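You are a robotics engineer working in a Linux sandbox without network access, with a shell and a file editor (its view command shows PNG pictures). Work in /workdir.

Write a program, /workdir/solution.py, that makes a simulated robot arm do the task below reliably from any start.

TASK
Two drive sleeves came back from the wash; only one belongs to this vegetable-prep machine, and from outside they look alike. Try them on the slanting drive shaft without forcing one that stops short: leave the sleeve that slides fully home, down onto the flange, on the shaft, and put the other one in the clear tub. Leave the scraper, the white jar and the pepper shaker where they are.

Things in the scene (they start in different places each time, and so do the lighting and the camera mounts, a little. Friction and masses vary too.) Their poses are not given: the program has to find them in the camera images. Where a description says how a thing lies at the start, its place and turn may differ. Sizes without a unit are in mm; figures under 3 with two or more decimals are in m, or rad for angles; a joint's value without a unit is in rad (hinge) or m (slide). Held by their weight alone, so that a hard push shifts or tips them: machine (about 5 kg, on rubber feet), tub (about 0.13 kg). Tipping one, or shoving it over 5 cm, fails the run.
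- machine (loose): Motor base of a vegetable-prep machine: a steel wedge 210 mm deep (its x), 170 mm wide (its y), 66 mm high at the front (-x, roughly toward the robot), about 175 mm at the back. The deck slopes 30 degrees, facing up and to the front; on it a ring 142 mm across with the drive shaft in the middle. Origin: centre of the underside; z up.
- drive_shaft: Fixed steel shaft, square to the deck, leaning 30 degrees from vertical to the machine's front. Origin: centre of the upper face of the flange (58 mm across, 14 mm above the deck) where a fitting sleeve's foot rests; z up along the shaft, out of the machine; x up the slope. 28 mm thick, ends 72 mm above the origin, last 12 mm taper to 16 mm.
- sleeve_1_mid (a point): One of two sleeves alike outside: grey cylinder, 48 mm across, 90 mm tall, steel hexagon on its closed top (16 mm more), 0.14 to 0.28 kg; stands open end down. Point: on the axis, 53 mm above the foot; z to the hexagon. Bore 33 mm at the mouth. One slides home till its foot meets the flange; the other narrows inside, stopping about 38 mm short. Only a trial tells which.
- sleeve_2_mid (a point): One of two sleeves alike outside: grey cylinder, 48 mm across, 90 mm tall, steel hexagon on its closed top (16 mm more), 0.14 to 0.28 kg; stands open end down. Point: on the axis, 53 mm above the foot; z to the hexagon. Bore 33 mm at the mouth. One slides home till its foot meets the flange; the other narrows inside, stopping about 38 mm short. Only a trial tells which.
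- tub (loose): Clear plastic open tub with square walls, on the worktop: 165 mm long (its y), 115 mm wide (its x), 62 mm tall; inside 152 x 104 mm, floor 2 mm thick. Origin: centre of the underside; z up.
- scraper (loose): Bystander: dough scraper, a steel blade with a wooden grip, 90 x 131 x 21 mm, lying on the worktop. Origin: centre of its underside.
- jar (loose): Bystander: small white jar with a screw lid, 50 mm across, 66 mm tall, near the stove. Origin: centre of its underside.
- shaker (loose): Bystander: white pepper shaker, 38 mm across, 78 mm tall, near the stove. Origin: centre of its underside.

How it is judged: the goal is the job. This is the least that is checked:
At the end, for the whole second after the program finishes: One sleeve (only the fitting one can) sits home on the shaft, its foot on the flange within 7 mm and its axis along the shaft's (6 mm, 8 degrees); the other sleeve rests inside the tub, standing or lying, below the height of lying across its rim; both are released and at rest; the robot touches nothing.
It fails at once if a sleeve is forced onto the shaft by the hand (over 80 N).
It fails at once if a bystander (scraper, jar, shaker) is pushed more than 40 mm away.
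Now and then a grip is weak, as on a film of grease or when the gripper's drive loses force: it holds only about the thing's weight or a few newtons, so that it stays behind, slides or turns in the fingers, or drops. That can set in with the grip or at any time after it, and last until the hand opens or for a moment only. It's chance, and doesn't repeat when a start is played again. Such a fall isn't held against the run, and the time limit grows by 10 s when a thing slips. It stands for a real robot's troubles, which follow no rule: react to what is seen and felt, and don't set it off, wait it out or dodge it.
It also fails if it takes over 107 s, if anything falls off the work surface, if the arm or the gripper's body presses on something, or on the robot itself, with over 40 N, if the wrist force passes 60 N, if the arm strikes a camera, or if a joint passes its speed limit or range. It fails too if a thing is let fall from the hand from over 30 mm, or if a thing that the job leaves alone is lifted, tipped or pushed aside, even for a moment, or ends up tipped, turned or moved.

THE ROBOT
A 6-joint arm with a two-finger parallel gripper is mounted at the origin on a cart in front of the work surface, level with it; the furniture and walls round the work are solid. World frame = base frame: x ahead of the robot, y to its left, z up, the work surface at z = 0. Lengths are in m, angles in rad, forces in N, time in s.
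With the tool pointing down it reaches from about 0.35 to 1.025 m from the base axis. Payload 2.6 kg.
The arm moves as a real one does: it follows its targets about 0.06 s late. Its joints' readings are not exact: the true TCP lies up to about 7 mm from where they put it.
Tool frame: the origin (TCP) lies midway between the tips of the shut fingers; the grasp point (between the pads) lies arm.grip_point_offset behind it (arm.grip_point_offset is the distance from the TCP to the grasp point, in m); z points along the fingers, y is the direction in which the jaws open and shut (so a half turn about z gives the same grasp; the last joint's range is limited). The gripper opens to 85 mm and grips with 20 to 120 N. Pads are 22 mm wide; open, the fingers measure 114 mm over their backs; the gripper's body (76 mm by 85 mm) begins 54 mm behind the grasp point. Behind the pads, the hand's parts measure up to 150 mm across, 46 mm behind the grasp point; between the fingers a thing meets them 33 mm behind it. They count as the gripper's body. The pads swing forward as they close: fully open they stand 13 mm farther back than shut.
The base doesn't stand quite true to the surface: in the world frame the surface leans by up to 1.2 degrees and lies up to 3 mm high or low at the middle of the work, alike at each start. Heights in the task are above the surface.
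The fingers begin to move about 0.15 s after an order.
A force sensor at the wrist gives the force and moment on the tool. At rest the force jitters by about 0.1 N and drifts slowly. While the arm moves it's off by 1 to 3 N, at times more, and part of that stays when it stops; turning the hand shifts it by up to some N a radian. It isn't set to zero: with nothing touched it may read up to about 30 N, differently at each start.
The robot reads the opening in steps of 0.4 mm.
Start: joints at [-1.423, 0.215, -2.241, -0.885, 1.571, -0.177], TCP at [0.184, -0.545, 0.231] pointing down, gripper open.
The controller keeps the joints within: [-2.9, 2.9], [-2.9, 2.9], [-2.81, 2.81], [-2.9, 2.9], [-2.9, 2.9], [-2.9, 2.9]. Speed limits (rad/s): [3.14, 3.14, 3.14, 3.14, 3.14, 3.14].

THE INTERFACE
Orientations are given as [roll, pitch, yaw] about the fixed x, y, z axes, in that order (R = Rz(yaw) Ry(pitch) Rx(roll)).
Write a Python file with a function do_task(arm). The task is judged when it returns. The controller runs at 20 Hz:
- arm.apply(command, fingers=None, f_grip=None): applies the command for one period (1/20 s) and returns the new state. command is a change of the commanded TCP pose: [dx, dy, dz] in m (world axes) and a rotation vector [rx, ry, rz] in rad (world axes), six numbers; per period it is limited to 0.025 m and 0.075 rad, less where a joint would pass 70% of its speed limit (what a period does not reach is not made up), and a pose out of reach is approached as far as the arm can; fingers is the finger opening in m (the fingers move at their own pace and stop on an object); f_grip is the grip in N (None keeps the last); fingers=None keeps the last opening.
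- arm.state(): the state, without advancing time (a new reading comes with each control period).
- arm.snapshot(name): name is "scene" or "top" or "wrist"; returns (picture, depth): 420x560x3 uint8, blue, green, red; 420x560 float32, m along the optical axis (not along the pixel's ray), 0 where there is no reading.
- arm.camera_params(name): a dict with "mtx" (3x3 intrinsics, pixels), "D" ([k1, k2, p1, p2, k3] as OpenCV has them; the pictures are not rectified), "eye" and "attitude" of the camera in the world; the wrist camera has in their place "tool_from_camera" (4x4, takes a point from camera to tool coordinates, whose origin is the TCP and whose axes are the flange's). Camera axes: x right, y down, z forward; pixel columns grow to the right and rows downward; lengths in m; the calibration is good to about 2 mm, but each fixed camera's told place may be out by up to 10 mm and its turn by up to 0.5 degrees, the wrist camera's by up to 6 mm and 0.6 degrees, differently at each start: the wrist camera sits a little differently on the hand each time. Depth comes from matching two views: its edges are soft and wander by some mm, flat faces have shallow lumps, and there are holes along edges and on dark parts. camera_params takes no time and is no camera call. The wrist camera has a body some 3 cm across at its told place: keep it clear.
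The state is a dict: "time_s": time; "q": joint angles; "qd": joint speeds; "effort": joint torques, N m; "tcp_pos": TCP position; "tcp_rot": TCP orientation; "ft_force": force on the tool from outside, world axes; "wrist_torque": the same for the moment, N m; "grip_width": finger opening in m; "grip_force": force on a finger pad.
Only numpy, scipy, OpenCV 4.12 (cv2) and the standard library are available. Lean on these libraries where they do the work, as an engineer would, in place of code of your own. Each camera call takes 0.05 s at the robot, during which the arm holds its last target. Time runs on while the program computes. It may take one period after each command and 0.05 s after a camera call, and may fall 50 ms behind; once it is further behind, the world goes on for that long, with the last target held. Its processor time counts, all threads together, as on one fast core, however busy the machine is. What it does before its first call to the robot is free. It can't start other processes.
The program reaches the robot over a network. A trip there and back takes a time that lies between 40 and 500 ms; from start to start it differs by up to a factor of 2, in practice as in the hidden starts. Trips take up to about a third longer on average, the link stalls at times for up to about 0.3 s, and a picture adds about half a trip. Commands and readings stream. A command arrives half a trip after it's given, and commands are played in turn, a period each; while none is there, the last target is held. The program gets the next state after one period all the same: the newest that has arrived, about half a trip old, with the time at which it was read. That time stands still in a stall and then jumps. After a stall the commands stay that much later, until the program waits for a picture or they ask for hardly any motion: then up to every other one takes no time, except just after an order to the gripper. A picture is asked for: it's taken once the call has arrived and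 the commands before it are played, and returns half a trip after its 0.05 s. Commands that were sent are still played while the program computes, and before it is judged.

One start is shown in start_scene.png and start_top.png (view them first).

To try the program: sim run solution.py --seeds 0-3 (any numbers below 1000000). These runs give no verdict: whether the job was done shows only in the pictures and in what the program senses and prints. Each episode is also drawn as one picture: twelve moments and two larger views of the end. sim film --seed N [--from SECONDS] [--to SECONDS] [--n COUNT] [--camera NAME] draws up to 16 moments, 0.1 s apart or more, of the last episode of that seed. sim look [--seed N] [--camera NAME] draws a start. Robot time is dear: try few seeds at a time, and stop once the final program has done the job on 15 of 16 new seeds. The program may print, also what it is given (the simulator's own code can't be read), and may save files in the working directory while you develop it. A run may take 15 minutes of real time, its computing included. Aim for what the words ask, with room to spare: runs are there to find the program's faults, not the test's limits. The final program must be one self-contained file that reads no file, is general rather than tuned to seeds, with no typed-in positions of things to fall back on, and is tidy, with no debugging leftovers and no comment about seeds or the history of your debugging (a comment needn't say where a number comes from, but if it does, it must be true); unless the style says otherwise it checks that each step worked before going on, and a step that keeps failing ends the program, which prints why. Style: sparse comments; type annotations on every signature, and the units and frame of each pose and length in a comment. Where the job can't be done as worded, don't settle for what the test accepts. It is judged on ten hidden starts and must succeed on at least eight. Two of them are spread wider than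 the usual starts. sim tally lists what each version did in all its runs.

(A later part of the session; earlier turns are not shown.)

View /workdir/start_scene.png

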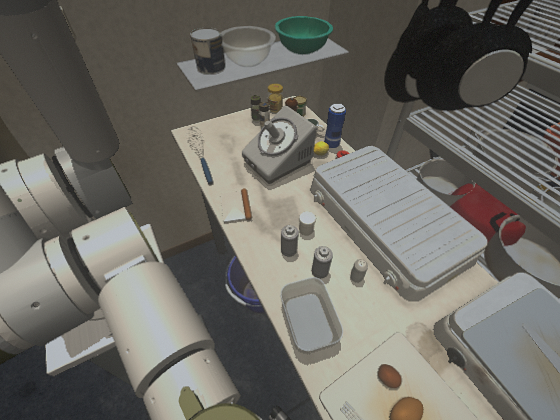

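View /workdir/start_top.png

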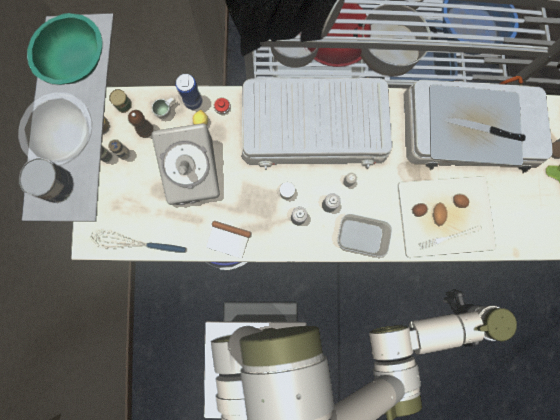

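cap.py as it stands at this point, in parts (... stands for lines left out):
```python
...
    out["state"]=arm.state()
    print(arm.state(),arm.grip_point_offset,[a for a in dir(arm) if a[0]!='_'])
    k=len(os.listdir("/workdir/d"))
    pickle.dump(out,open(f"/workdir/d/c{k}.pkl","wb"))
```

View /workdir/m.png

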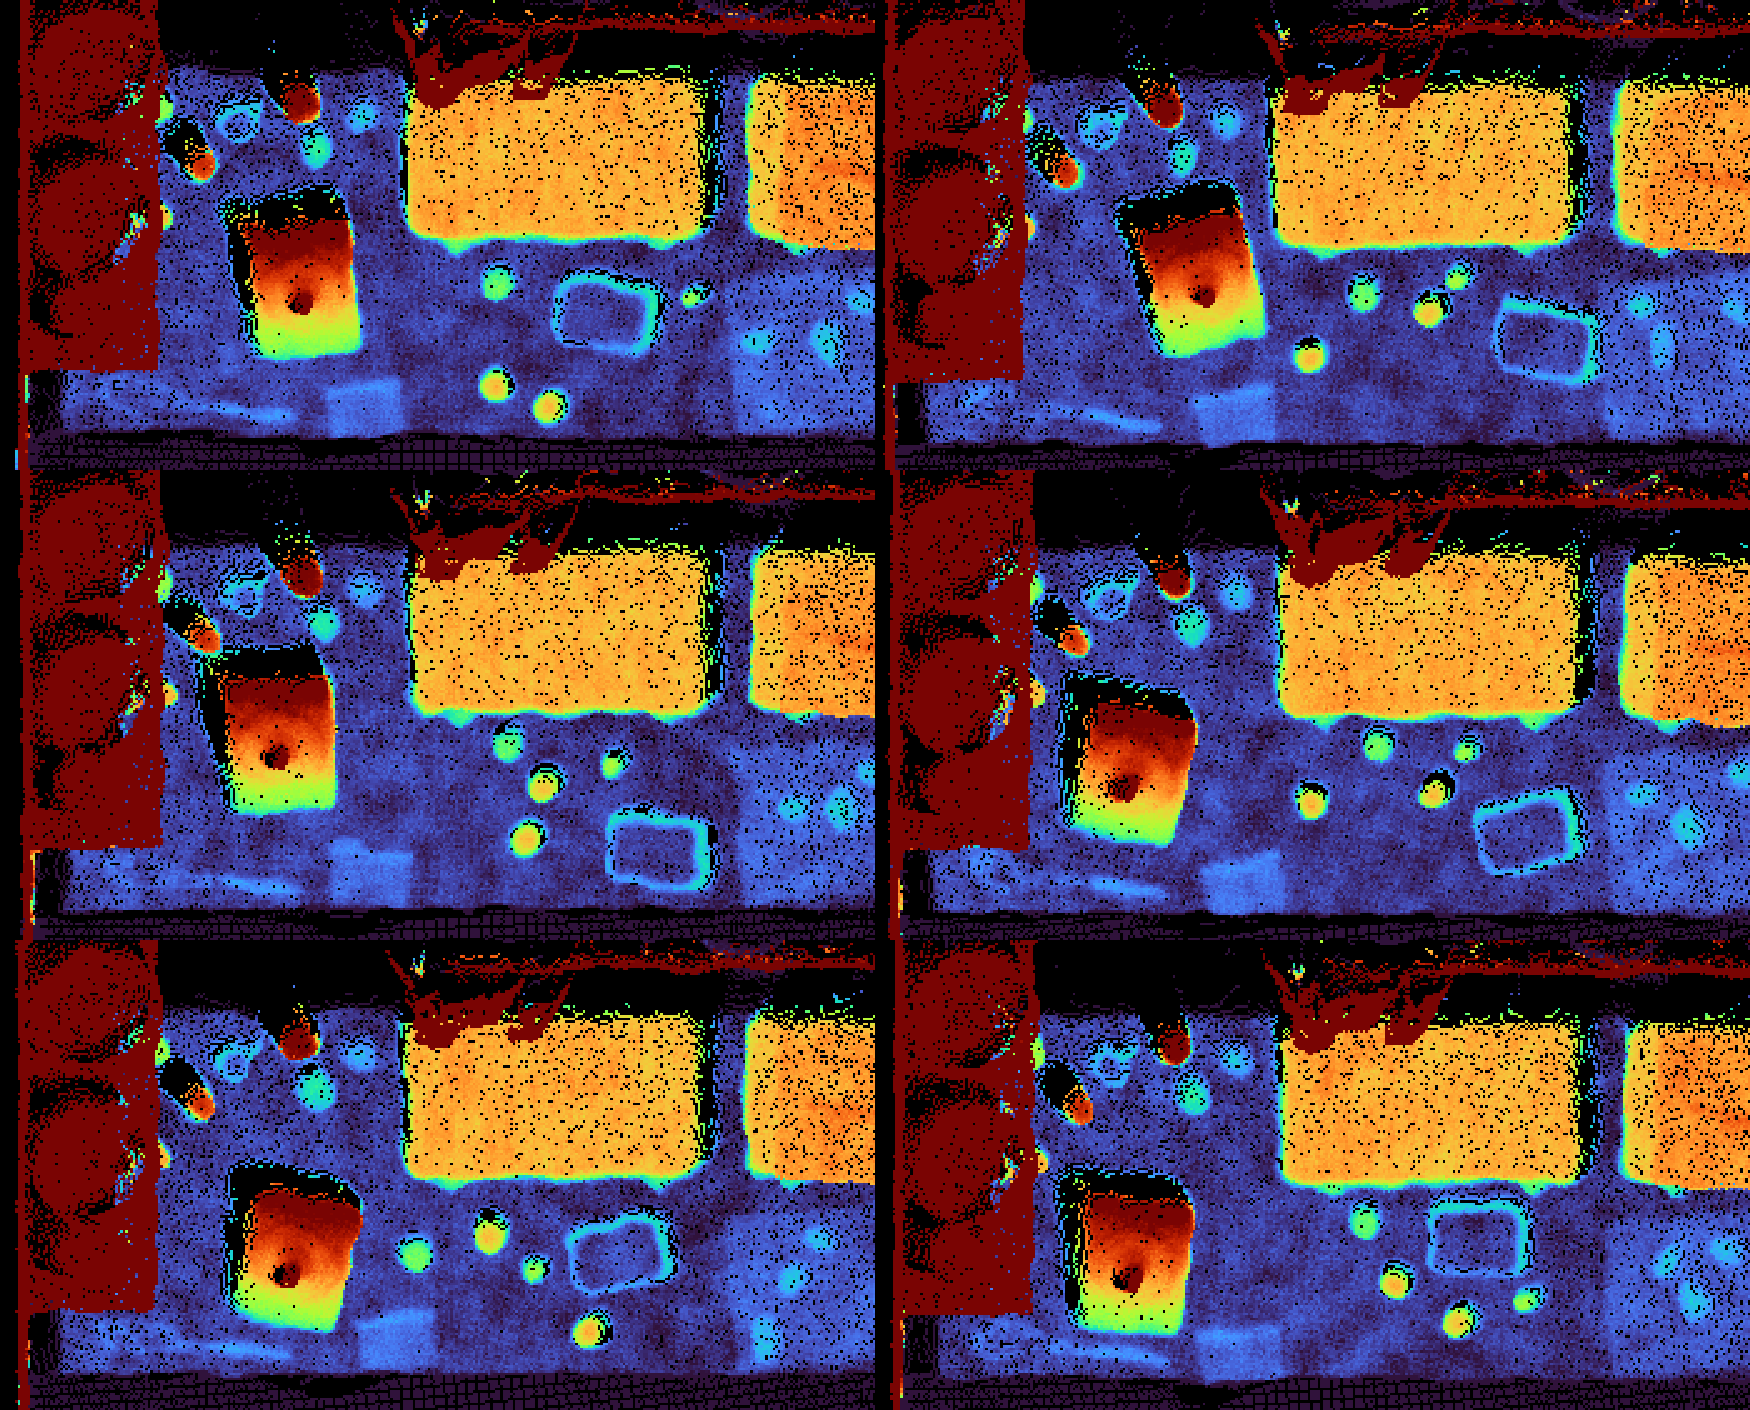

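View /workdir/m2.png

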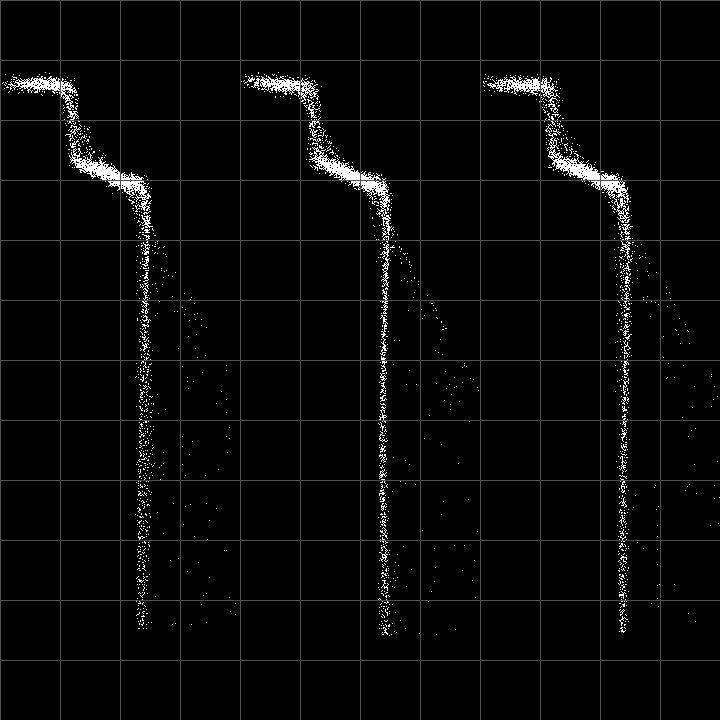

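```bash
cd /workdir; cat > solution.py <<'E'
"""Find by trial the drive sleeve that fits the shaft, leave it there and put the other in the tub.

Lengths are in m, angles in rad, forces in N and times in s. Points, directions and poses are in
the world frame unless a comment says otherwise. A hand pose is a 4x4 world-from-tool matrix.
"""
from dataclasses import dataclass
from typing import Any, Callable, Iterable, NamedTuple, Optional

import cv2
import numpy as np
from scipy import ndimage
from scipy.optimize import least_squares
from scipy.spatial.transform import Rotation

Array = np.ndarray
UP = np.array([0.0, 0.0, 1.0])

# Sizes of the things, m.
SLEEVE_RADIUS, SLEEVE_LENGTH = 0.024, 0.106
SHAFT_LENGTH, FLANGE_HEIGHT, SHORT_BY = 0.072, 0.014, 0.038
TUB_HALF = np.array([0.0575, 0.0825])  # outer half sizes along the tub's x and y
TUB_HEIGHT = 0.062
SHAFT_LEAN = np.radians(30)  # from vertical

# Outlines as (radius, height) in m, about the thing's own axis from its origin.
SLEEVE_OUTLINE = np.array([
    (SLEEVE_RADIUS, 0), (SLEEVE_RADIUS, 0.089), (0.012, 0.093), (0.012, SLEEVE_LENGTH), (0, SLEEVE_LENGTH)])
DECK_OUTLINE = np.array([
    (0.1, -FLANGE_HEIGHT), (0.071, -FLANGE_HEIGHT), (0.071, -0.002), (0.0655, -0.002), (0.0655, -0.013),
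    (0.029, -0.013), (0.029, 0), (0.014, 0), (0.014, 0.06), (0.008, SHAFT_LENGTH), (0, SHAFT_LENGTH)])


class TaskFailed(Exception):
    """The job can't go on."""


class Retry(Exception):
    """A step went wrong in a way that another try may mend."""


# ---------------------------------------------------------------- geometry

def unit(v: Array) -> Array:
    return v / np.linalg.norm(v)


def angle_between(a: Array, b: Array) -> float:
    return float(np.arccos(np.clip(a @ b, -1, 1)))


def turn_onto(a: Array, b: Array) -> Array:
    """The smallest rotation that takes direction a to direction b."""
    return Rotation.align_vectors([b], [a])[0].as_matrix()


def turn_about(vector: Array) -> Array:
    return Rotation.from_rotvec(vector).as_matrix()


def make_pose(rotation: Array, position: Array) -> Array:
    pose = np.eye(4)
    pose[:3, :3], pose[:3, 3] = rotation, position
    return pose


def shifted(pose: Array, offset: Array) -> Array:
    return make_pose(pose[:3, :3], pose[:3, 3] + offset)


def pose_change(start: Array, end: Array) -> Array:
    """Translation (m) and rotation vector (rad) from one pose to another, world axes."""
    turn = Rotation.from_matrix(end[:3, :3] @ start[:3, :3].T)
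    return np.r_[end[:3, 3] - start[:3, 3], turn.as_rotvec()]


def transform(pose: Array, points: Array) -> Array:
    return points @ pose[:3, :3].T + pose[:3, 3]


def thinned(points: Array, count: int) -> Array:
    return points[::len(points) // count + 1]


class Axis(NamedTuple):
    """A sleeve from its foot, the shaft from its flange, or a plane by a point and its normal."""
    origin: Array  # m
    direction: Array  # unit vector, same frame

    def at(self, height: float) -> Array:
        return self.origin + height * self.direction

    def slid(self, height: float) -> "Axis":
        return Axis(self.at(height), self.direction)

    def mapped(self, pose: Array) -> "Axis":
        return Axis(transform(pose, self.origin), pose[:3, :3] @ self.direction)

    def frame(self) -> Array:
        return make_pose(turn_onto(UP, self.direction), self.origin)

    def height(self, points: Array) -> Array:
        return (points - self.origin) @ self.direction

    def radius(self, points: Array) -> Array:
        return np.linalg.norm(np.cross(points - self.origin, self.direction), axis=-1)

    def is_lying(self) -> bool:
        return bool(self.direction[2] < 0.5)


def hand_pose(held: Axis, target: Axis, near: Array) -> Array:
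    """The hand pose, turned least from near, that brings held (tool frame) onto target."""
    rotation = turn_onto(near[:3, :3] @ held.direction, target.direction) @ near[:3, :3]
    return make_pose(rotation, target.origin - rotation @ held.origin)


def hand_poses(held: Axis, target: Axis) -> list[Array]:
    """The ways round the target to bring held (tool frame) onto it; jaws level if it lies."""
    y = unit(np.cross(UP + [0.01, 0, 0], target.direction))
    level = make_pose(np.c_[np.cross(y, -target.direction), y, -target.direction], target.origin)
    first = hand_pose(held, target, level)[:3, :3]
    rolls = np.linspace(0, 2 * np.pi, 2 if target.is_lying() else 24, endpoint=False)
    rotations = [turn_about(roll * target.direction) @ first for roll in rolls]
    return [make_pose(rotation, target.origin - rotation @ held.origin) for rotation in rotations]


# ---------------------------------------------------------------- perception

CELL = 0.004  # side of a height-map cell, m
MAP_CORNER, MAP_SIZE = np.array([0.3, -0.7]), np.array([0.7, 1.4])  # x, y the arm can work in, m


def back_project(depth: Array, params: dict) -> Array:
    """One point per pixel in the camera frame, m; NaN where there is no reading."""
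    pixels = np.indices(depth.shape, dtype=np.float32)[::-1].reshape(2, -1).T
    rays = cv2.undistortPoints(pixels[:, None].copy(), params["mtx"], np.asarray(params["D"]))
    points = np.dstack([rays.reshape(*depth.shape, 2) * depth[..., None], depth]).astype(float)
    points[depth <= 0] = np.nan
    return points


def fit_plane(points: Array, plane: Axis, bands: tuple[float, ...]) -> Axis:
    """Refit a plane to the points within each band (m) of it in turn."""
    for band in bands:
        near = points[np.abs(plane.height(points)) < band]
        if len(near) < 50:
            raise Retry("a surface is not where it should be")
        normal = np.linalg.eigh(np.cov(near.T))[1][:, 0]
        plane = Axis(near.mean(axis=0), normal * np.sign(normal @ plane.direction))
    return plane


def outline_distance(points: Array, axis: Axis, outline: Array) -> Array:
    """Distance (m) of each point from the outline revolved about the axis."""
    dr, dh = axis.radius(points) - outline[:-1, :1], axis.height(points) - outline[:-1, 1:]
    er, eh = np.hsplit(np.diff(outline, axis=0), 2)
    along = np.clip((dr * er + dh * eh) / (er ** 2 + eh ** 2), 0, 1)
    return np.sqrt(((dr - along * er) ** 2 + (dh - along * eh) ** 2).min(axis=0))


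def fit_outline(points: Array, guess: Axis, outline: Array, scales: tuple[float, ...]) -> Axis:
    """Fit a revolved outline robustly, with each outlier scale (m) in turn."""
    basis, pivot = guess.frame()[:3, :3], guess.height(points).mean()

    def moved(x: Array) -> Axis:  # x: shift in mm, then tilt in hundredths of a rad
        direction = unit(basis @ np.r_[x[3:] / 100, 1])
        return Axis(guess.at(pivot) + basis @ x[:3] / 1000 - pivot * direction, direction)

    def residuals(x: Array) -> Array:
        return np.r_[1000 * outline_distance(points, moved(x), outline), 0.02 * x]

    x = np.zeros(5)
    for scale in scales:
        x = least_squares(residuals, x, loss="cauchy", f_scale=1000 * scale, ftol=1e-4, max_nfev=20).x
    return moved(x)


def around_sleeve(points: Array, sleeve: Axis, margin: float) -> Array:
    """Which points lie within margin (m) of the sleeve's bulk."""
    return ((sleeve.radius(points) < SLEEVE_RADIUS + margin)
            & (np.abs(sleeve.height(points) - SLEEVE_LENGTH / 2) < SLEEVE_LENGTH / 2 + margin))


def fit_sleeve(points: Array, guesses: Iterable[Axis], margin: float) -> Optional[Axis]:
    """The best sleeve within about margin (m) of a guess, in the points' frame; None if there is none."""
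    best, most = None, 0
    for sleeve in guesses:
        for reach, scales in ((margin, (0.005, 0.002)), (0.005, (0.001,))):
            near = points[around_sleeve(points, sleeve, reach)]
            if len(near) < 150:
                break
            sleeve = fit_outline(thinned(near, 800), sleeve, SLEEVE_OUTLINE, scales)
        else:
            near = points[around_sleeve(points, sleeve, 0.005)]
            on = near[outline_distance(near, sleeve, SLEEVE_OUTLINE) < 0.0015]
            on_hexagon = np.sum(sleeve.height(on) > 0.096)
            if len(on) > max(most, 0.6 * len(near)) and on_hexagon >= 15:
                best, most = sleeve, len(on)
    return best


def fit_shaft(points: Array, guess: Axis) -> Axis:
    """The shaft, from the deck, ring and flange round it; it may itself be hidden."""
    points = points[(guess.radius(points) < 0.11) & (guess.height(points) > -0.045)]
    deck = fit_plane(thinned(points, 4000), guess.slid(-FLANGE_HEIGHT), (0.025, 0.012, 0.005, 0.003))
    above = deck.height(points)
    raised = thinned(points[(above > 0.008) & (above < 0.016)], 400)
    if len(raised) < 100:
        raise Retry("the ring round the shaft is not in view")
    frame = Axis(guess.origin, deck.direction).slid(FLANGE_HEIGHT - deck.height(guess.origin)).frame()
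    centres = 0.002 * (np.indices((31, 31)).reshape(2, -1).T - 15)  # m, in the deck's plane
    radius = np.linalg.norm(transform(np.linalg.inv(frame), raised)[:, :2] - centres[:, None], axis=2)
    votes = ((np.abs(radius - 0.068) < 0.004) | (radius < 0.03)).sum(axis=1)
    shaft = Axis(transform(frame, np.r_[centres[votes.argmax()], 0]), deck.direction)
    inside = (shaft.radius(points) < 0.078) & (above < SHAFT_LENGTH)
    sample = np.vstack([thinned(points[inside & (above > 0.004)], 900),
                        thinned(points[inside & (above <= 0.004)], 700)])
    shaft = fit_outline(sample, shaft, DECK_OUTLINE, (0.001,))
    if np.mean(outline_distance(raised, shaft, DECK_OUTLINE) < 0.002) < 0.6:
        raise Retry("the view does not match the machine's deck")
    return shaft


def camera_error(points: Array, opening: float) -> Array:
    """How far (m, tool frame) the wide open pads appear from their true place."""
    x, y, z = points[np.abs(points[:, 0]) < 0.025].T
    on_pads = np.abs(z + 0.032) < 0.01
    if min(np.sum(on_pads & (y < 0)), np.sum(on_pads & (y > 0))) < 100:
        raise TaskFailed("the wrist camera does not show the fingers")
    dy = (np.percentile(y[on_pads & (y < 0)], 95) + np.percentile(y[on_pads & (y > 0)], 15)) / 2
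    behind_face = np.abs(np.abs(y - dy) - opening / 2 - 0.003) < 0.002
    dx = np.median(x[behind_face & on_pads]) - 0.011
    rear_ends = behind_face & (np.abs(z + 0.051) < 0.009) & (np.abs(x - dx - 0.005) < 0.004)
    dz = np.percentile(z[rear_ends], 30) + 0.0507 if rear_ends.sum() > 10 else 0.0
    return np.array([dx, dy, dz])


def find_shaft(grid: Array) -> Axis:
    """The shaft, from the largest slope of the deck's angle in a per-pixel grid of points."""
    seen = np.isfinite(grid[..., 2])
    weight = cv2.GaussianBlur(seen.astype(float), (0, 0), 2)[..., None] + 1e-9
    normals = np.cross(*np.gradient(cv2.GaussianBlur(np.nan_to_num(grid), (0, 0), 2) / weight, axis=(0, 1)))
    slope = np.arctan2(np.linalg.norm(normals[..., :2], axis=-1), np.abs(normals[..., 2]))
    sloping = (np.abs(slope - SHAFT_LEAN) < 0.22) & (grid[..., 2] > 0.05) & (grid[..., 2] < 0.2)
    labels, count = ndimage.label(ndimage.binary_opening(sloping, iterations=2))
    if count == 0:
        raise TaskFailed("the machine is not to be seen")
    slab = grid[labels == 1 + np.bincount(labels.ravel())[1:].argmax()]
    deck = fit_plane(slab, Axis(slab.mean(axis=0), UP), (0.2, 0.01, 0.006))
    points = grid[seen]
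    tip = points[(deck.radius(points) < 0.08) & (np.abs(deck.height(points) - 0.075) < 0.025)]
    if len(tip) < 10 or abs(angle_between(deck.direction, UP) - SHAFT_LEAN) > 0.12:
        raise TaskFailed("the drive shaft is not to be seen")
    centre = np.median(tip, axis=0)
    return Axis(centre, deck.direction).slid(FLANGE_HEIGHT - deck.height(centre))


def kernel_offsets(reach: float) -> Array:
    """x, y (m) of the cells of a square kernel from its centre."""
    n = int(reach / CELL)
    return CELL * (np.moveaxis(np.indices((2 * n + 1, 2 * n + 1)), 0, -1) - n)


def coverage(mask: Array, kernel: Array) -> Array:
    """For each cell, the share of the kernel centred there that the mask covers."""
    weights = (kernel / kernel.sum()).astype(np.float32)
    return cv2.filter2D(mask.astype(np.float32), -1, weights, borderType=cv2.BORDER_CONSTANT)


class HeightMap:
    """The worktop as the top camera sees it, in cells."""

    def __init__(self, points: Array) -> None:
        points = points[(np.abs(points[:, :2] - MAP_CORNER - MAP_SIZE / 2) < MAP_SIZE / 2 - CELL).all(axis=1)]
        self.table = fit_plane(thinned(points, 8000), Axis(np.zeros(3), UP), (0.04, 0.015, 0.008, 0.005))
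        z = np.full(np.round(MAP_SIZE / CELL).astype(int), np.nan)
        cells = np.round((points[:, :2] - MAP_CORNER) / CELL).astype(int)
        np.fmax.at(z, tuple(cells.T), self.table.height(points))
        nearest = ndimage.distance_transform_edt(np.isnan(z), return_distances=False, return_indices=True)
        self.z = z[tuple(nearest)]  # m above the worktop
        xy = MAP_CORNER + CELL * np.moveaxis(np.indices(z.shape), 0, -1)
        self.ground = np.dstack([xy, np.zeros(z.shape)])  # the worktop under each cell, m
        self.ground[..., 2] = -self.table.height(self.ground) / self.table.direction[2]

    def shift(self, offset: Array) -> None:
        self.ground = self.ground + offset
        self.table = Axis(self.table.origin + offset, self.table.direction)

    def points(self) -> Array:
        return self.ground + self.z[..., None] * UP

    def within(self, point: Array, radius: float) -> Array:
        return np.linalg.norm(self.ground[..., :2] - point[:2], axis=-1) < radius

    def standing_sleeves(self) -> list[Axis]:
        """The two best matches for a lone post of a sleeve's size."""
        radius = np.linalg.norm(kernel_offsets(0.05), axis=-1)
        score = (coverage((self.z > 0.075) & (self.z < 0.12), radius < 0.02)
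                 - coverage(self.z > 0.075, (radius > 0.034) & (radius < 0.044)))
        score[np.abs(ndimage.maximum_filter(self.z, 5) - SLEEVE_LENGTH) > 0.018] = 0
        sleeves = []
        for _ in range(2):
            if score.max() < 0.6:
                raise TaskFailed("two standing sleeves are not to be seen")
            peak = self.ground.reshape(-1, 3)[score.argmax()]
            foot = self.ground[self.within(peak, 0.03) & (self.z > 0.075)].mean(axis=0)
            sleeves.append(Axis(foot, self.table.direction))
            score[self.within(foot, 0.045)] = 0
        return sleeves

    def tub(self) -> Array:
        """The pose of the best match for a hollow rectangular rim."""
        rim = ndimage.binary_dilation((self.z > 0.028) & (self.z < 0.075))
        best, pose = 0.35, None
        for yaw in np.radians(np.arange(-90, 90, 7.5)):
            turn = turn_about(yaw * UP)
            outside = (np.abs(kernel_offsets(0.105) @ turn[:2, :2]) - TUB_HALF).max(axis=-1)
            score = coverage(rim, np.abs(outside + 0.004) < 0.005) - coverage(self.z > 0.022, outside < -0.022)
            if score.max() > best:
                best, pose = score.max(), make_pose(turn, self.ground.reshape(-1, 3)[score.argmax()])
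        if pose is None:
            raise TaskFailed("the tub is not to be seen")
        return pose


# ---------------------------------------------------------------- the arm

PERIOD = 0.05  # s
SHOULDER, SIDESTEP, UPPER_ARM, FOREARM, WRIST, HAND = 0.3252, 0.1015, 0.4438, 0.374, 0.2344, 0.2381  # links, m
JOINT_LOW = np.array([-2.88, -2.88, -2.80, -2.6, 0.4, -2.88])
JOINT_HIGH = np.array([2.88, 2.88, -0.3, 2.6, 2.75, 2.88])
GRIP_FORCE, CONTACT_FORCE, BUMP_FORCE = 50.0, 6.0, 20.0  # N
OPENING = 0.072  # m, to take or leave a sleeve

# Boxes round the fingers, their links, the body and the camera: low and high corners, m, tool frame.
HAND_BOXES = np.array([
    [(-0.011, -0.051, -0.055), (0.011, 0.051, -0.005)], [(-0.02, -0.075, -0.11), (0.02, 0.075, -0.052)],
    [(-0.04, -0.043, -0.29), (0.04, 0.043, -0.072)], [(0.04, -0.045, -0.165), (0.103, 0.03, -0.122)]])


def forward_kinematics(q: Array) -> Array:
    """Hand poses for rows of joint angles."""
    pitch = np.cumsum(q[:, 1:4] * [1, -1, 1], axis=1)
    links = np.array([UPPER_ARM, FOREARM, WRIST])
    wrist = np.c_[np.sin(pitch) @ links, np.full(len(q), SIDESTEP), SHOULDER + np.cos(pitch) @ links]
    rotation = (Rotation.from_euler("ZY", np.c_[q[:, 0], pitch[:, 2] + np.pi])
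                * Rotation.from_euler("ZYZ", np.c_[1.5 * np.pi - q[:, 4], np.full(len(q), np.pi / 2), q[:, 5]]))
    poses = np.tile(np.eye(4), (len(q), 1, 1))
    poses[:, :3, :3] = rotation.as_matrix()
    poses[:, :3, 3] = Rotation.from_euler("Z", q[:, :1]).apply(wrist) + HAND * poses[:, :3, 2]
    return poses


def inverse_kinematics(pose: Array, margin: float = 0.0) -> Optional[Array]:
    """Elbow-up joint angles for a hand pose, or None if one comes within margin (rad) of its limit."""
    wrist = pose[:3, 3] - HAND * pose[:3, 2]
    reach = np.sqrt(max(wrist[0] ** 2 + wrist[1] ** 2 - SIDESTEP ** 2, 0))
    q1 = np.arctan2(wrist[1], wrist[0]) - np.arctan2(SIDESTEP, reach)
    x, _, z = (turn_about(-q1 * UP) @ pose[:3, :3]).T
    pitch = np.arctan2(-z[2], z[0])
    link = np.array([np.sin(pitch), 0, np.cos(pitch)])
    out, up = reach - WRIST * link[0], wrist[2] - SHOULDER - WRIST * link[2]
    q3 = -np.arccos(np.clip((out ** 2 + up ** 2 - UPPER_ARM ** 2 - FOREARM ** 2) / (2 * UPPER_ARM * FOREARM), -1, 1))
    q2 = np.arctan2(out, up) + np.arctan2(FOREARM * np.sin(q3), UPPER_ARM + FOREARM * np.cos(q3))
    q6 = np.arctan2(np.cross(link, x) @ z, link @ x)
    q = np.array([q1, q2, q3, pitch - q2 + q3, np.arccos(-z[1]), q6])
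    clear_of_base = out > 0.09 and up > -0.15
    return q if clear_of_base and np.all((q > JOINT_LOW + margin) & (q < JOINT_HIGH - margin)) else None


def joint_line(*poses: Array) -> Array:
    """Rows of joint angles along straight lines through the hand poses."""
    path = []
    for start, end in zip(poses, poses[1:]):
        change = pose_change(start, end)
        for s in np.linspace(0, 1, 3 + int(np.linalg.norm(change[:3]) / 0.01)):
            q = inverse_kinematics(make_pose(turn_about(s * change[3:]) @ start[:3, :3], start[:3, 3] + s * change[:3]))
            if q is None:
                raise Retry("a move would leave the arm's reach")
            path.append(q)
    return np.array(path)


def clearance(pose: Array, obstacles: Array, held: Optional[Axis] = None) -> float:
    """Distance (m, up to 0.05) from the obstacles to the hand and to what it holds (tool frame)."""
    points = (obstacles - pose[:3, 3]) @ pose[:3, :3]
    points = points[(np.abs(points[:, 0]) < 0.16) & (np.abs(points[:, 1]) < 0.13) & (points[:, 2] < 0.16)]
    outside = np.maximum(HAND_BOXES[:, :1] - points, points - HAND_BOXES[:, 1:]).clip(min=0)
    distance = np.linalg.norm(outside, axis=2).min(initial=0.05)
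    if held is not None:
        beside = held.radius(points) - SLEEVE_RADIUS
        beyond = np.abs(held.height(points) - SLEEVE_LENGTH / 2) - SLEEVE_LENGTH / 2
        distance = np.hypot(beside.clip(min=0), beyond.clip(min=0)).min(initial=distance)
    return float(distance)


class Robot:
    """Moves, grips and pictures, allowing for the delay of the link."""

    def __init__(self, arm: Any) -> None:
        self.arm = arm
        self.state = arm.state()
        self.clock = self.state["time_s"]  # the time the newest reading would bear but for stalls
        self.pose = self.read_pose()  # where the commands sent so far take the hand
        self.rest_force = np.array(self.state["ft_force"])
        self.camera = arm.camera_params("wrist")
        self.mount = np.array(self.camera["tool_from_camera"])
        self.mount[:3, 3] -= camera_error(self.wrist_points(), self.width())

    def read_pose(self) -> Array:
        return make_pose(Rotation.from_euler("xyz", self.state["tcp_rot"]).as_matrix(), self.state["tcp_pos"])

    def width(self) -> float:
        return float(self.state["grip_width"])

    def force(self) -> Array:
        return self.state["ft_force"] - self.rest_force

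    def zero_force(self) -> None:
        self.rest_force = np.array(self.state["ft_force"])

    def step(self, pose: Array, fingers: Optional[float] = None) -> None:
        self.state = self.arm.apply(pose_change(self.pose, pose), fingers, GRIP_FORCE)
        self.clock = max(self.clock + PERIOD, self.state["time_s"])
        self.pose = pose

    def settle(self) -> None:
        """Wait until the readings have caught up and show the arm at rest."""
        due = self.clock + 0.45
        while self.clock < due + 2:
            self.step(self.pose)
            if self.state["time_s"] > due and np.abs(self.state["qd"]).max() < 0.02:
                break
        self.pose = self.read_pose()

    def follow(self, path: Array, speed: float) -> None:
        """Run along rows of joint angles at up to speed (m/s), with ramps and rounded corners."""
        poses = forward_kinematics(path)
        changes = np.array([pose_change(a, b) for a, b in zip(poses, poses[1:])])
        spans = np.max([np.linalg.norm(changes[:, :3], axis=1) / speed, np.linalg.norm(changes[:, 3:], axis=1) / 1.3,
                        np.abs(np.diff(path, axis=0)).max(axis=1) / 1.7], axis=0)
        times = np.r_[0, np.cumsum(spans + 1e-9)]
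        ticks = np.arange(-4, times[-1] / PERIOD + 5) * PERIOD
        timed = np.transpose([np.interp(ticks, times, joint) for joint in path.T])
        poses = forward_kinematics(ndimage.uniform_filter1d(timed, 9, axis=0, mode="nearest"))
        for i, pose in enumerate(poses):
            self.step(pose)
            if np.linalg.norm(self.force()) > BUMP_FORCE and i > 15:
                for back in poses[max(i - 20, 0):i][::-1]:
                    self.step(back)
                raise Retry("the hand met something on its way")

    def move(self, *poses: Array, speed: float = 0.2) -> None:
        self.follow(joint_line(self.pose, *poses), speed)

    def press(self, direction: Array, distance: float, lead: Callable[[float], float]) -> bool:
        """Feel forward by up to distance (m); True if something stopped the hand.

        The commands run at most lead(travel) m ahead of the readings, which bounds the
        force however late the readings come.
        """
        start, sent = self.pose, 0.0
        for _ in range(400):
            reached = (self.state["tcp_pos"] - start[:3, 3]) @ direction
            if -self.force() @ direction > CONTACT_FORCE or np.linalg.norm(self.force()) > BUMP_FORCE:
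                self.step(shifted(start, min(sent, reached + 0.0005) * direction))
                return True
            if reached > distance - 0.002:
                return False
            sent = max(sent, min(distance, sent + lead(sent) / 10, reached + lead(sent)))
            self.step(shifted(start, sent * direction))
        raise Retry("the hand makes no headway")

    def set_fingers(self, opening: float) -> None:
        """Order an opening (m) and wait until the fingers have stopped."""
        due, widths = self.clock + 0.75, {}
        while self.clock < due + 2:
            self.step(self.pose, opening)
            widths[self.state["time_s"]] = self.width()
            if self.state["time_s"] > due and np.ptp(list(widths.values())[-3:]) < 0.0006:
                break

    def wrist_points(self) -> Array:
        """What the wrist camera sees, m, tool frame."""
        depth = self.arm.snapshot("wrist")[1]
        return transform(self.mount, back_project(depth, self.camera)[(depth > 0) & (depth < 0.6)])

    def look(self) -> Array:
        """Come to rest; what the wrist camera then sees, without the hand itself."""
        self.settle()
        points = self.wrist_points()[::2]
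        self.step(self.pose)
        self.pose = self.read_pose()
        x, y, z = points.T
        own = (z < -0.053) | ((z < 0.003) & (np.abs(y) > self.width() / 2 - 0.0015) & (np.abs(x) < 0.025))
        return transform(self.pose, points[~own])

    def top_grid(self) -> Array:
        """One point per pixel of the top camera; NaN where there is no reading."""
        params = self.arm.camera_params("top")
        camera = make_pose(Rotation.from_euler("xyz", params["attitude"]).as_matrix(), params["eye"])
        return transform(camera, back_project(self.arm.snapshot("top")[1], params))


# ---------------------------------------------------------------- the job

GRASP_HEIGHT = 0.081  # of the grasp point above a sleeve's foot, m
BACK_OFF = 0.07  # of the empty hand from a grasp, along the fingers, m
CARRY_HEIGHT = 0.12  # of a carried sleeve above where it stood, m
HOVER, ENTRY = SHAFT_LENGTH + 0.03, SHAFT_LENGTH + 0.007  # of a sleeve's foot above the flange, m

# Angles between hand and sleeve, positive toward the camera's side, the preferred one first.
STANDING_LEANS = np.radians([15, 0, 28])
RAISING_LEANS = np.radians([45, -45, 58, -58])
CROSSWISE_LEANS = np.radians([90, -90])


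@dataclass(eq=False)
class Sleeve:
    name: str
    rest: Optional[Axis]  # where it last rested; None when it has to be searched for


class Placing(NamedTuple):
    pose: Array  # of the hand
    held: Axis  # the sleeve, tool frame
    target: Axis  # the sleeve


def backed_off(pose: Array) -> Array:
    return shifted(pose, -BACK_OFF * pose[:3, 2])


def post_points(axis: Axis, radius: float, length: float) -> Array:
    """Points on a cylinder's surface; radius and length in m."""
    angle, height = np.meshgrid(np.linspace(0, 2 * np.pi, 16, endpoint=False), np.linspace(0, length, 10))
    ring = np.dstack([radius * np.cos(angle), radius * np.sin(angle), height])
    return transform(axis.frame(), ring.reshape(-1, 3))


def shaft_lead(gap: float) -> float:
    """How far (m) commands may run ahead with the foot gap m off the flange: little where it may stop."""
    return 0.004 if gap < 0.007 or abs(gap - SHORT_BY) < 0.008 else 0.01


class Job:
    def __init__(self, arm: Any) -> None:
        self.robot = Robot(arm)
        self.park = self.robot.pose
        self.grip_offset = arm.grip_point_offset
        self.held: Optional[Axis] = None  # the sleeve in the hand, tool frame
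        grid = self.robot.top_grid()
        self.map = HeightMap(grid[np.isfinite(grid[..., 2])])
        self.map_error: Optional[Array] = None  # from the top camera's places to the hand's, m
        self.shaft = find_shaft(grid)
        self.tub = self.map.tub()
        self.sleeves = [Sleeve(f"sleeve {i + 1}", rest) for i, rest in enumerate(self.map.standing_sleeves())]
        self.blank_sleeves()

    def run(self) -> None:
        first, second = sorted(self.sleeves, key=lambda s: np.linalg.norm(s.rest.origin - self.park[:3, 3]))
        if self.persist(self.try_on_shaft, first):
            self.persist(self.put_in_tub, second)
            return
        self.persist(self.put_in_tub, first)
        if not self.persist(self.try_on_shaft, second):
            self.set_down(second, self.free_spots(second))
            raise TaskFailed("both sleeves stop short")

    def persist(self, step: Callable[[Sleeve], Any], sleeve: Sleeve) -> Any:
        for attempt in range(5):
            try:
                if attempt:
                    self.recover(sleeve)
                return step(sleeve)
            except Retry as trouble:
                print(f"{self.robot.clock:.1f} s, {sleeve.name}: {trouble}")
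        raise TaskFailed(f"{step.__name__} keeps failing for {sleeve.name}")

    # ---- the scene

    def blank_sleeves(self) -> None:
        """Keep only the fixed things in the height map."""
        for sleeve in self.sleeves:
            if not self.on_shaft(sleeve.rest):
                self.map.z[around_sleeve(self.map.points(), sleeve.rest, 0.013)] = 0

    def align_map(self, error: Array) -> None:
        """Move all that the top camera placed by its error (m), as first seen from the hand."""
        self.map_error = error
        self.map.shift(error)
        self.tub = shifted(self.tub, error)
        self.shaft = Axis(self.shaft.origin + error, self.shaft.direction)
        for sleeve in self.sleeves:
            sleeve.rest = Axis(sleeve.rest.origin + error, sleeve.rest.direction)

    def obstacles(self, without: Optional[Sleeve], with_shaft: bool = True) -> Array:
        tops = ndimage.maximum_filter(self.map.z, 3)[::2, ::2]
        points = (self.map.ground[::2, ::2] + tops[..., None] * UP)[tops > 0.018]
        parts = [points[(self.shaft.radius(points) > 0.05) | (self.shaft.height(points) < -0.04)]]
        parts += [post_points(s.rest, SLEEVE_RADIUS, SLEEVE_LENGTH)
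                  for s in self.sleeves if s is not without and s.rest is not None]
        return np.vstack(parts + [post_points(self.shaft, 0.014, SHAFT_LENGTH)] * with_shaft)

    def on_shaft(self, axis: Axis) -> bool:
        return bool(self.shaft.radius(axis.origin) < 0.008 and self.shaft.height(axis.origin) < SHAFT_LENGTH
                    and angle_between(axis.direction, self.shaft.direction) < 0.15)

    def is_home(self, axis: Axis) -> bool:
        return self.on_shaft(axis) and bool(self.shaft.height(axis.origin) < 0.005)

    def in_tub(self, axis: Axis) -> bool:
        middle = transform(np.linalg.inv(self.tub), axis.at(SLEEVE_LENGTH / 2))
        return bool(np.all(np.abs(middle[:2]) < TUB_HALF - 0.015) and middle[2] < TUB_HEIGHT + 0.004)

    def find_sleeve(self, points: Array, guesses: Iterable[Axis], margin: float) -> Optional[Axis]:
        on_deck = (self.shaft.radius(points) < 0.11) & (self.shaft.height(points) < 0.008)
        return fit_sleeve(points[(self.map.table.height(points) > 0.014) & ~on_deck], guesses, margin)

    def free_spots(self, sleeve: Sleeve) -> list[Axis]:
        """Upright places on the bare worktop, as far from things and from its edge as may be."""
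        free = np.abs(ndimage.uniform_filter(self.map.z, 3)) < 0.01
        for other in self.sleeves:
            if other is not sleeve and other.rest is not None:
                free &= ~around_sleeve(self.map.ground, other.rest, 0.01)
        room = CELL * ndimage.distance_transform_edt(free)
        room[self.map.within(self.tub[:3, 3], 0.11) | ~self.map.within(self.robot.pose[:3, 3], 0.4)] = 0
        spots = []
        while len(spots) < 5 and room.max() > 0.045:
            foot = self.map.ground.reshape(-1, 3)[room.argmax()]
            spots.append(Axis(foot, self.map.table.direction))
            room[self.map.within(foot, 0.05)] = 0
        return spots

    # ---- planning

    def grip(self, lean: float) -> Axis:
        """A sleeve gripped at the given lean (rad), tool frame."""
        direction = np.array([-np.sin(lean), 0, -np.cos(lean)])
        return Axis(-self.grip_offset * UP, direction).slid(-GRASP_HEIGHT)

    def plan(self, sleeve: Sleeve, grips: list[Axis], targets: list[Axis], rise: float) -> Optional[Placing]:
        """The roomiest hand pose that has one of the grips on one of the targets.

        The arm must also reach it backed off, and moved by rise (m) the way the sleeve comes out.
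        """
        obstacles = self.obstacles(sleeve, with_shaft=not any(map(self.on_shaft, targets)))
        now = self.robot.state["q"]
        best, best_score = None, -np.inf
        for target in targets:
            near = obstacles[np.linalg.norm(obstacles - target.origin, axis=1) < 0.32]
            for rank, held in enumerate(grips):
                for pose in hand_poses(held, target):
                    stops = (pose, backed_off(pose), shifted(pose, rise * self.way_out(target)))
                    joints = [inverse_kinematics(stop, 0.03) for stop in stops if pose[2, 2] < -0.45]
                    if not joints or any(q is None or abs(q[5]) > 2.7 for q in joints):
                        continue
                    room = clearance(pose, near)
                    score = (min(room, 0.022) - 0.003 * rank - 0.002 * abs(joints[0][5])
                             - 0.001 * np.abs(joints[0] - now).max())
                    if room > 0.003 and score > best_score:
                        best, best_score = Placing(pose, held, target), score
        return best

    def way_out(self, axis: Axis) -> Array:
        return self.shaft.direction if self.on_shaft(axis) else UP

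    def travel(self, sleeve: Sleeve, goal: Array, lift: float = 0.0) -> None:
        """Rise by lift (m), then swing to the goal in the lowest arch that clears everything."""
        start = shifted(self.robot.pose, lift * UP)
        rising = joint_line(self.robot.pose, start)
        end = inverse_kinematics(goal)
        if end is None:
            raise Retry("the place is out of reach")
        obstacles = self.obstacles(None if self.held else sleeve and None) if self.held is None else self.obstacles(sleeve)
        obstacles = obstacles[obstacles[:, 2] > min(start[2, 3], goal[2, 3]) - 0.15]
        needed = min(0.022, *(0.8 * clearance(pose, obstacles, self.held) for pose in (start, goal)))
        s = np.linspace(0, 1, 25)[:, None]
        direct = rising[-1] + s * (end - rising[-1])
        for arch in (0, 0.03, 0.06, 0.1, 0.15):
            top = inverse_kinematics(shifted(forward_kinematics(direct)[12], arch * UP))
            if top is None:
                continue
            path = direct + 4 * s * (1 - s) * (top - direct[12])
            if (np.all((path > JOINT_LOW) & (path < JOINT_HIGH))
                    and all(clearance(pose, obstacles, self.held) >= needed for pose in forward_kinematics(path))):
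                self.robot.follow(np.vstack([rising, path]), 0.4 if self.held is None else 0.3)
                return
        raise Retry("there is no free path")

    # ---- handling

    def pick(self, sleeve: Sleeve, leans: Iterable[float]) -> None:
        robot = self.robot
        grasp = self.plan(sleeve, [self.grip(lean) for lean in leans], [sleeve.rest], CARRY_HEIGHT)
        if grasp is None:
            raise TaskFailed(f"there is no room to grip {sleeve.name}")
        robot.step(robot.pose, OPENING)
        self.travel(sleeve, backed_off(grasp.pose))
        seen = self.find_sleeve(robot.look(), [sleeve.rest], 0.02)
        if seen is None:
            sleeve.rest = None
            raise Retry("it is not where it was")
        if self.map_error is None:
            self.align_map(seen.origin - sleeve.rest.origin)
        sleeve.rest = seen
        pose = shifted(hand_pose(grasp.held, seen, grasp.pose), 0.003 * seen.is_lying() * UP)
        robot.zero_force()
        robot.move(shifted(pose, -0.8 * BACK_OFF * pose[:3, 2]), pose, speed=0.12)
        robot.set_fingers(0.0)
        if abs(robot.width() - 2 * SLEEVE_RADIUS) > 0.004:
            self.release(sleeve, seen)
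            raise Retry("the fingers did not shut on it")
        self.held = seen.mapped(np.linalg.inv(robot.read_pose()))
        robot.move(shifted(robot.pose, 0.015 * self.way_out(seen)), speed=0.08)
        if self.check_grip(sleeve, robot.look()):
            now = self.held.mapped(robot.pose)
            sag = min((now.at(h) - seen.at(h)) @ self.way_out(seen) for h in (0, SLEEVE_LENGTH))
            robot.move(shifted(robot.pose, -max(sag - 0.003, 0) * self.way_out(seen)), speed=0.05)
            self.release(sleeve, seen)
            raise Retry("it slipped as it was lifted")

    def check_grip(self, sleeve: Sleeve, points: Array) -> bool:
        """Measure the sleeve in the hand anew; True if it has slipped in the fingers."""
        pose, before = self.robot.pose, self.held.mapped(self.robot.pose)
        if self.robot.width() < 0.015:
            self.held = None
            places = [sleeve.rest, self.shaft, self.shaft.slid(SHORT_BY)]
            sleeve.rest = self.find_sleeve(points, places, 0.012)
            raise Retry("it slipped out of the hand")
        seen = self.find_sleeve(points, [before], 0.008)
        if seen is None:
            hanging = Axis(before.at(GRASP_HEIGHT), UP).slid(-GRASP_HEIGHT)
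            seen = self.find_sleeve(points, [before.slid(-0.015), before.slid(-0.035), hanging, hanging.slid(-0.02)], 0.015)
        if seen is None:
            raise Retry("it can't be made out in the hand")
        self.held = seen.mapped(np.linalg.inv(pose))
        return bool(abs(before.height(seen.origin)) > 0.004 or angle_between(seen.direction, before.direction) > 0.1)

    def release(self, sleeve: Sleeve, expected: Axis) -> None:
        """Open, back off and see where the sleeve rests."""
        self.robot.set_fingers(OPENING)
        self.held, sleeve.rest = None, expected
        self.robot.move(backed_off(self.robot.pose), speed=0.15)
        guesses = [expected, self.shaft, self.shaft.slid(SHORT_BY)] if self.on_shaft(expected) else [expected]
        sleeve.rest = self.find_sleeve(self.robot.look(), guesses, 0.015)
        if sleeve.rest is None:
            raise Retry("it did not stay where it was left")

    def carry(self, sleeve: Sleeve, goal: Array) -> None:
        """Take the held sleeve up from the worktop and over to the goal."""
        axis = self.held.mapped(self.robot.pose)
        height = self.map.table.height(np.array([axis.origin, axis.at(SLEEVE_LENGTH)])).min()
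        self.travel(sleeve, goal, max(CARRY_HEIGHT - height, 0))

    def set_down(self, sleeve: Sleeve, spots: list[Axis]) -> None:
        robot = self.robot
        placing = self.plan(sleeve, [self.held], spots, CARRY_HEIGHT)
        if placing is None:
            raise TaskFailed(f"there is no room to set {sleeve.name} down")
        self.carry(sleeve, shifted(placing.pose, (CARRY_HEIGHT - 0.015) * UP))
        points = robot.look()
        self.check_grip(sleeve, points)
        near = points[np.linalg.norm(points - placing.target.origin, axis=1) < 0.12]
        floor = fit_plane(thinned(near, 3000), self.map.table, (0.012, 0.005, 0.003))
        drop = floor.height(placing.target.origin) - SLEEVE_RADIUS * placing.target.is_lying()
        spot = Axis(placing.target.origin - drop * UP, placing.target.direction)
        pose = hand_pose(self.held, spot, placing.pose)
        robot.zero_force()
        robot.move(shifted(pose, 0.085 * UP), shifted(pose, 0.008 * UP), speed=0.12)
        if not robot.press(-UP, 0.016, lambda _: 0.004) and robot.width() > 0.015:
            robot.move(shifted(pose, 0.085 * UP))
            raise Retry("it did not touch down")
        self.release(sleeve, spot)

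    def pick_to_raise(self, sleeve: Sleeve) -> None:
        """Grip a lying sleeve aslant so that it can be stood up, first laying it better if need be."""
        grips = [self.grip(lean) for lean in RAISING_LEANS]
        if self.plan(sleeve, grips, [sleeve.rest], CARRY_HEIGHT) is None:
            self.pick(sleeve, CROSSWISE_LEANS)
            headings = [turn_about(yaw * UP)[:, 0] for yaw in np.radians(np.arange(0, 360, 30))]
            spots = [Axis(spot.at(SLEEVE_RADIUS), heading).slid(-SLEEVE_LENGTH / 2)
                     for spot in self.free_spots(sleeve)[:3] for heading in headings]
            self.set_down(sleeve, [spot for spot in spots if self.plan(sleeve, grips[:2], [spot], CARRY_HEIGHT)])
        self.pick(sleeve, RAISING_LEANS)

    def put_in_tub(self, sleeve: Sleeve) -> None:
        if self.held is None and not self.in_tub(sleeve.rest):
            if sleeve.rest.is_lying():
                self.pick_to_raise(sleeve)
            else:
                self.pick(sleeve, STANDING_LEANS)
                self.withdraw(sleeve)
        if self.held is not None:
            self.set_down(sleeve, [Axis(self.tub[:3, 3], self.map.table.direction)])
        if not self.in_tub(sleeve.rest):
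            raise Retry("it is not inside the tub")
        print(f"{self.robot.clock:.1f} s, {sleeve.name} is in the tub")

    def withdraw(self, sleeve: Sleeve) -> None:
        """If the held sleeve is on the shaft, draw it off."""
        for _ in range(3):
            axis = self.held.mapped(self.robot.pose)
            gap = self.shaft.height(axis.origin)
            if gap > ENTRY or self.shaft.radius(axis.origin) > 0.04:
                return
            self.robot.move(shifted(self.robot.pose, (HOVER - gap) * self.shaft.direction), speed=0.1)
            self.check_grip(sleeve, self.robot.look())
        raise Retry("it does not come off the shaft")

    def line_up(self, sleeve: Sleeve) -> None:
        """Bring the held sleeve in line with the shaft just off its tip, seeing both in one picture."""
        robot = self.robot
        placing = self.plan(sleeve, [self.held], [self.shaft], HOVER)
        if placing is None:
            raise Retry("it can't reach the shaft as it is held")
        self.carry(sleeve, shifted(placing.pose, HOVER * self.shaft.direction))
        for attempt in range(4):
            points = robot.look()
            slipped = self.check_grip(sleeve, points)
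            axis = self.held.mapped(robot.pose)
            self.shaft = fit_shaft(points[~around_sleeve(points, axis, 0.006)], self.shaft)
            robot.zero_force()
            off = self.shaft.radius(np.array([axis.origin, axis.at(SHAFT_LENGTH)])).max()
            pose = hand_pose(self.held, self.shaft.slid(ENTRY), robot.pose)
            if attempt and not slipped and off < 0.003:
                robot.move(pose, speed=0.05)
                return
            robot.move(shifted(pose, 0.012 * self.shaft.direction), pose, speed=0.1)
        raise Retry("it does not stay in line with the shaft")

    def try_on_shaft(self, sleeve: Sleeve) -> bool:
        """True with the sleeve left home on the shaft; False with it drawn off again, in the hand."""
        robot = self.robot
        if self.is_home(sleeve.rest):
            return True
        if sleeve.rest.is_lying():
            self.pick_to_raise(sleeve)
            self.set_down(sleeve, self.free_spots(sleeve))
        self.pick(sleeve, [lean for lean in STANDING_LEANS if self.plan(sleeve, [self.grip(lean)], [self.shaft], HOVER)])
        self.withdraw(sleeve)
        self.line_up(sleeve)
        stopped = robot.press(-self.shaft.direction, ENTRY + 0.006, lambda travel: shaft_lead(ENTRY - travel))
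        self.check_grip(sleeve, robot.look())
        axis = self.held.mapped(robot.pose)
        gap = self.shaft.height(axis.origin)
        if self.is_home(axis):
            self.release(sleeve, self.shaft)
            if not self.is_home(sleeve.rest):
                raise Retry("it did not stay home")
            print(f"{robot.clock:.1f} s, {sleeve.name} is home on the shaft")
            return True
        if not (stopped and self.on_shaft(axis) and abs(gap - SHORT_BY) < 0.012):
            raise Retry(f"it caught {1000 * gap:.0f} mm off the flange")
        print(f"{robot.clock:.1f} s, {sleeve.name} stops {1000 * gap:.0f} mm short")
        self.withdraw(sleeve)
        return False

    # ---- recovery

    def recover(self, sleeve: Sleeve) -> None:
        raise TaskFailed("no recovery yet")


def do_task(arm: Any) -> None:
    cv2.setNumThreads(1)
    try:
        Job(arm).run()
        print("Done.")
    except (TaskFailed, Retry) as why:
        print(f"Stopped: {why}")
E
sed -i 's/obstacles = self.obstacles(None if self.held else sleeve and None) if self.held is None else self.obstacles(sleeve)/obstacles = self.obstacles(None if self.held is None else sleeve)/' solution.py
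cat > t2.py <<'E'
from solution import *
import pickle,time
np.set_printoptions(suppress=True,linewidth=200,precision=4)
log,pics,p=pickle.load(open('ex1.pkl','rb'))
for s,_,_ in log[::60]:
    T=make_pose(Rotation.from_euler("xyz",s["tcp_rot"]).as_matrix(),s["tcp_pos"])
    print(abs(forward_kinematics(s['q'][None])[0]-T).max().round(4),inverse_kinematics(T)-s['q'])
class Fake:
    grip_point_offset=.0187
    def __init__(s,d): s.d=d
    def state(s): return s.d['state']
    def snapshot(s,n): return s.d[n][0]
    def camera_params(s,n): return s.d[n][1]
for k in range(6):
    d=pickle.load(open(f'd/c{k}.pkl','rb'));t=time.time();j=Job(Fake(d))
    print('cam',(d['wrist'][1]['tool_from_camera']-j.robot.mount)[:3,3]*1000,j.shaft.origin,j.tub[:3,3],time.time()-t)
    for s in j.sleeves:
        t=time.time();pl=j.plan(s,[j.grip(l) for l in STANDING_LEANS],[s.rest],CARRY_HEIGHT)
        print('  ',s.rest.origin,pl.held.direction,inverse_kinematics(pl.pose),clearance(pl.pose,j.obstacles(s)),time.time()-t)
    for l in STANDING_LEANS:
        pl=j.plan(s,[j.grip(l)],[j.shaft],HOVER);print('   shaft',pl and (inverse_kinematics(shifted(pl.pose,HOVER*j.shaft.direction)),clearance(pl.pose,j.obstacles(s,False))))
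E
python3 t2.py
```

```text
0.0001 [ 0.0001 -0.0001  0.0003  0.0004  0.      0.0001]
0.0001 [ 0.0001 -0.0002  0.0003  0.0005 -0.      0.0001]
0.0001 [ 0.0001 -0.0004  0.0003  0.0006 -0.      0.0001]
0.0001 [ 0.0001 -0.0004  0.0003  0.0006 -0.      0.0001]
0.0001 [ 0.0001 -0.0001  0.0003  0.0004 -0.      0.0001]
0.0001 [ 0.0001 -0.0005  0.0001  0.0006 -0.0001  0.0001]
0.0001 [ 0.0001 -0.0005  0.0002  0.0007 -0.0001  0.0001]
cam [-3.2503  1.048  -3.587 ] [0.5854 0.2112 0.1395] [ 0.544  -0.272   0.0086] 0.27890515327453613
   [ 0.3986 -0.1792  0.0102] [-0.2588  0.     -0.9659] [-0.7047  0.4311 -2.5513 -1.1709  1.6703  0.4626] 0.030545001260955794 0.02146315574645996
   [ 0.4302 -0.0937  0.0088] [-0.2588  0.     -0.9659] [-0.3479  0.4753 -2.5331 -1.2289  1.3799 -0.7217] 0.02646671252575648 0.021291732788085938
   shaft (array([ 0.209 ,  0.0974, -2.4769, -1.2587,  1.5428,  0.1107]), 0.05)
   shaft (array([ 0.2235,  0.3499, -2.6207, -1.9149,  1.508 ,  0.1124]), 0.05)
   shaft (array([ 0.1982,  0.0308, -2.3013, -0.7911,  1.5687,  0.1034]), 0.05)
cam [ 0.4148 -0.869  -4.0175] [0.6067 0.2461 0.1341] [ 0.44   -0.352   0.0132] 0.28398561477661133
   [ 0.4589 -0.1446  0.0092] [-0.  0. -1.] [-0.5023  0.6265 -2.5699 -1.618   1.5464 -0.0614] 0.035763475128435404 0.02259063720703125
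   [ 0.5414 -0.171   0.0081] [-0.2588  0.     -0.9659] [-0.4465  0.5625 -2.1475 -0.877   1.4792 -0.2527] 0.03009945417140852 0.024687767028808594
   shaft (array([ 0.3282,  0.1819, -2.3503, -1.1789,  1.4194,  0.0938]), 0.05)
   shaft (array([ 0.337 ,  0.3781, -2.4955, -1.7835,  1.3962,  0.0591]), 0.05)
   shaft (array([ 0.3187,  0.1356, -2.1722, -0.7281,  1.4442,  0.1159]), 0.05)
cam [-4.908  -0.3807 -1.637 ] [0.5314 0.2238 0.1424] [ 0.544  -0.292   0.0137] 0.26078343391418457
   [ 0.5755 -0.085   0.0114] [-0.2588  0.     -0.9659] [-0.3271  0.5641 -2.1096 -0.8323  1.5889  0.1182] 0.024592199697838477 0.02481389045715332
   [ 0.4224 -0.2428  0.015 ] [-0.2588  0.     -0.9659] [-0.7202  0.4504 -2.3743 -0.9872  1.552  -0.0079] 0.04732707570396421 0.021815061569213867
   shaft (array([ 0.4265,  0.0224, -2.4322, -1.0182,  1.2908,  0.1777]), 0.05)
   shaft (array([ 0.4443,  0.2193, -2.6102, -1.6591,  1.2476,  0.1148]), 0.05)
   shaft (array([ 0.4558,  0.0204, -2.2257, -0.5538,  1.2193,  0.0404]), 0.05)
cam [-2.6081 -4.9657 -2.1632] [0.5962 0.1721 0.1265] [ 0.5    -0.372  -0.0029] 0.25127720832824707
   [ 0.4787  0.0016 -0.0053] [-0.2588  0.     -0.9659] [-0.2124  0.5042 -2.4002 -1.0599  1.579   0.0701] 0.03351783217896202 0.022441387176513672
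   [ 0.5503 -0.1875 -0.005 ] [-0.2588  0.     -0.9659] [-0.5012  0.6031 -2.1126 -0.8743  1.5689  0.0448] 0.033583488868607625 0.02246236801147461
   shaft (array([ 0.0448,  0.1306, -2.5392, -1.3659,  1.6904,  0.0752]), 0.05)
   shaft (array([ 0.0576,  0.4357, -2.6714, -2.0666,  1.6605, -0.1472]), 0.05)
   shaft (array([ 0.0388,  0.0367, -2.3661, -0.8698,  1.7045,  0.0402]), 0.05)
cam [ 0.9208 -1.0361  3.1551] [0.5629 0.2831 0.1185] [ 0.468  -0.344  -0.0092] 0.24573326110839844
   [ 0.5163  0.0008 -0.0139] [-0.2588  0.     -0.9659] [-0.1887  0.5623 -2.2935 -1.01    1.5584  0.009 ] 0.04292531002967653 0.021654367446899414
   [ 0.5351 -0.1964 -0.012 ] [-0.2588  0.     -0.9659] [-0.5156  0.6096 -2.1444 -0.9139  1.5382 -0.053 ] 0.033814316797062816 0.022718191146850586
   shaft (array([ 0.5276,  0.2075, -2.3301, -1.0898,  1.2068, -0.0176]), 0.04975812410328061)
   shaft (array([ 0.5201,  0.3883, -2.4919, -1.7136,  1.2272,  0.1393]), 0.05)
   shaft (array([ 0.5256,  0.1769, -2.1383, -0.6255,  1.2123,  0.0663]), 0.04581615484027661)
cam [3.6867 0.3305 1.6085] [0.5263 0.2783 0.128 ] [ 0.568  -0.268  -0.0013] 0.26480865478515625
   [ 0.4374 -0.233   0.0007] [-0.2588  0.     -0.9659] [-0.7043  0.5017 -2.3632 -1.0304  1.5975  0.1854] 0.02452252236198825 0.02336597442626953
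   [ 0.4984 -0.1342 -0.0017] [-0.2588  0.     -0.9659] [-0.4158  0.5355 -2.2935 -0.9955  1.473  -0.296 ] 0.028836154747776028 0.02351665496826172
   shaft (array([ 0.492 ,  0.0925, -2.422 , -1.092 ,  1.3133,  0.0861]), 0.05)
   shaft (array([ 0.4985,  0.2991, -2.5906, -1.7365,  1.2973,  0.0211]), 0.05)
   shaft (array([ 0.4818,  0.0593, -2.2338, -0.6406,  1.3384,  0.1321]), 0.05)
```

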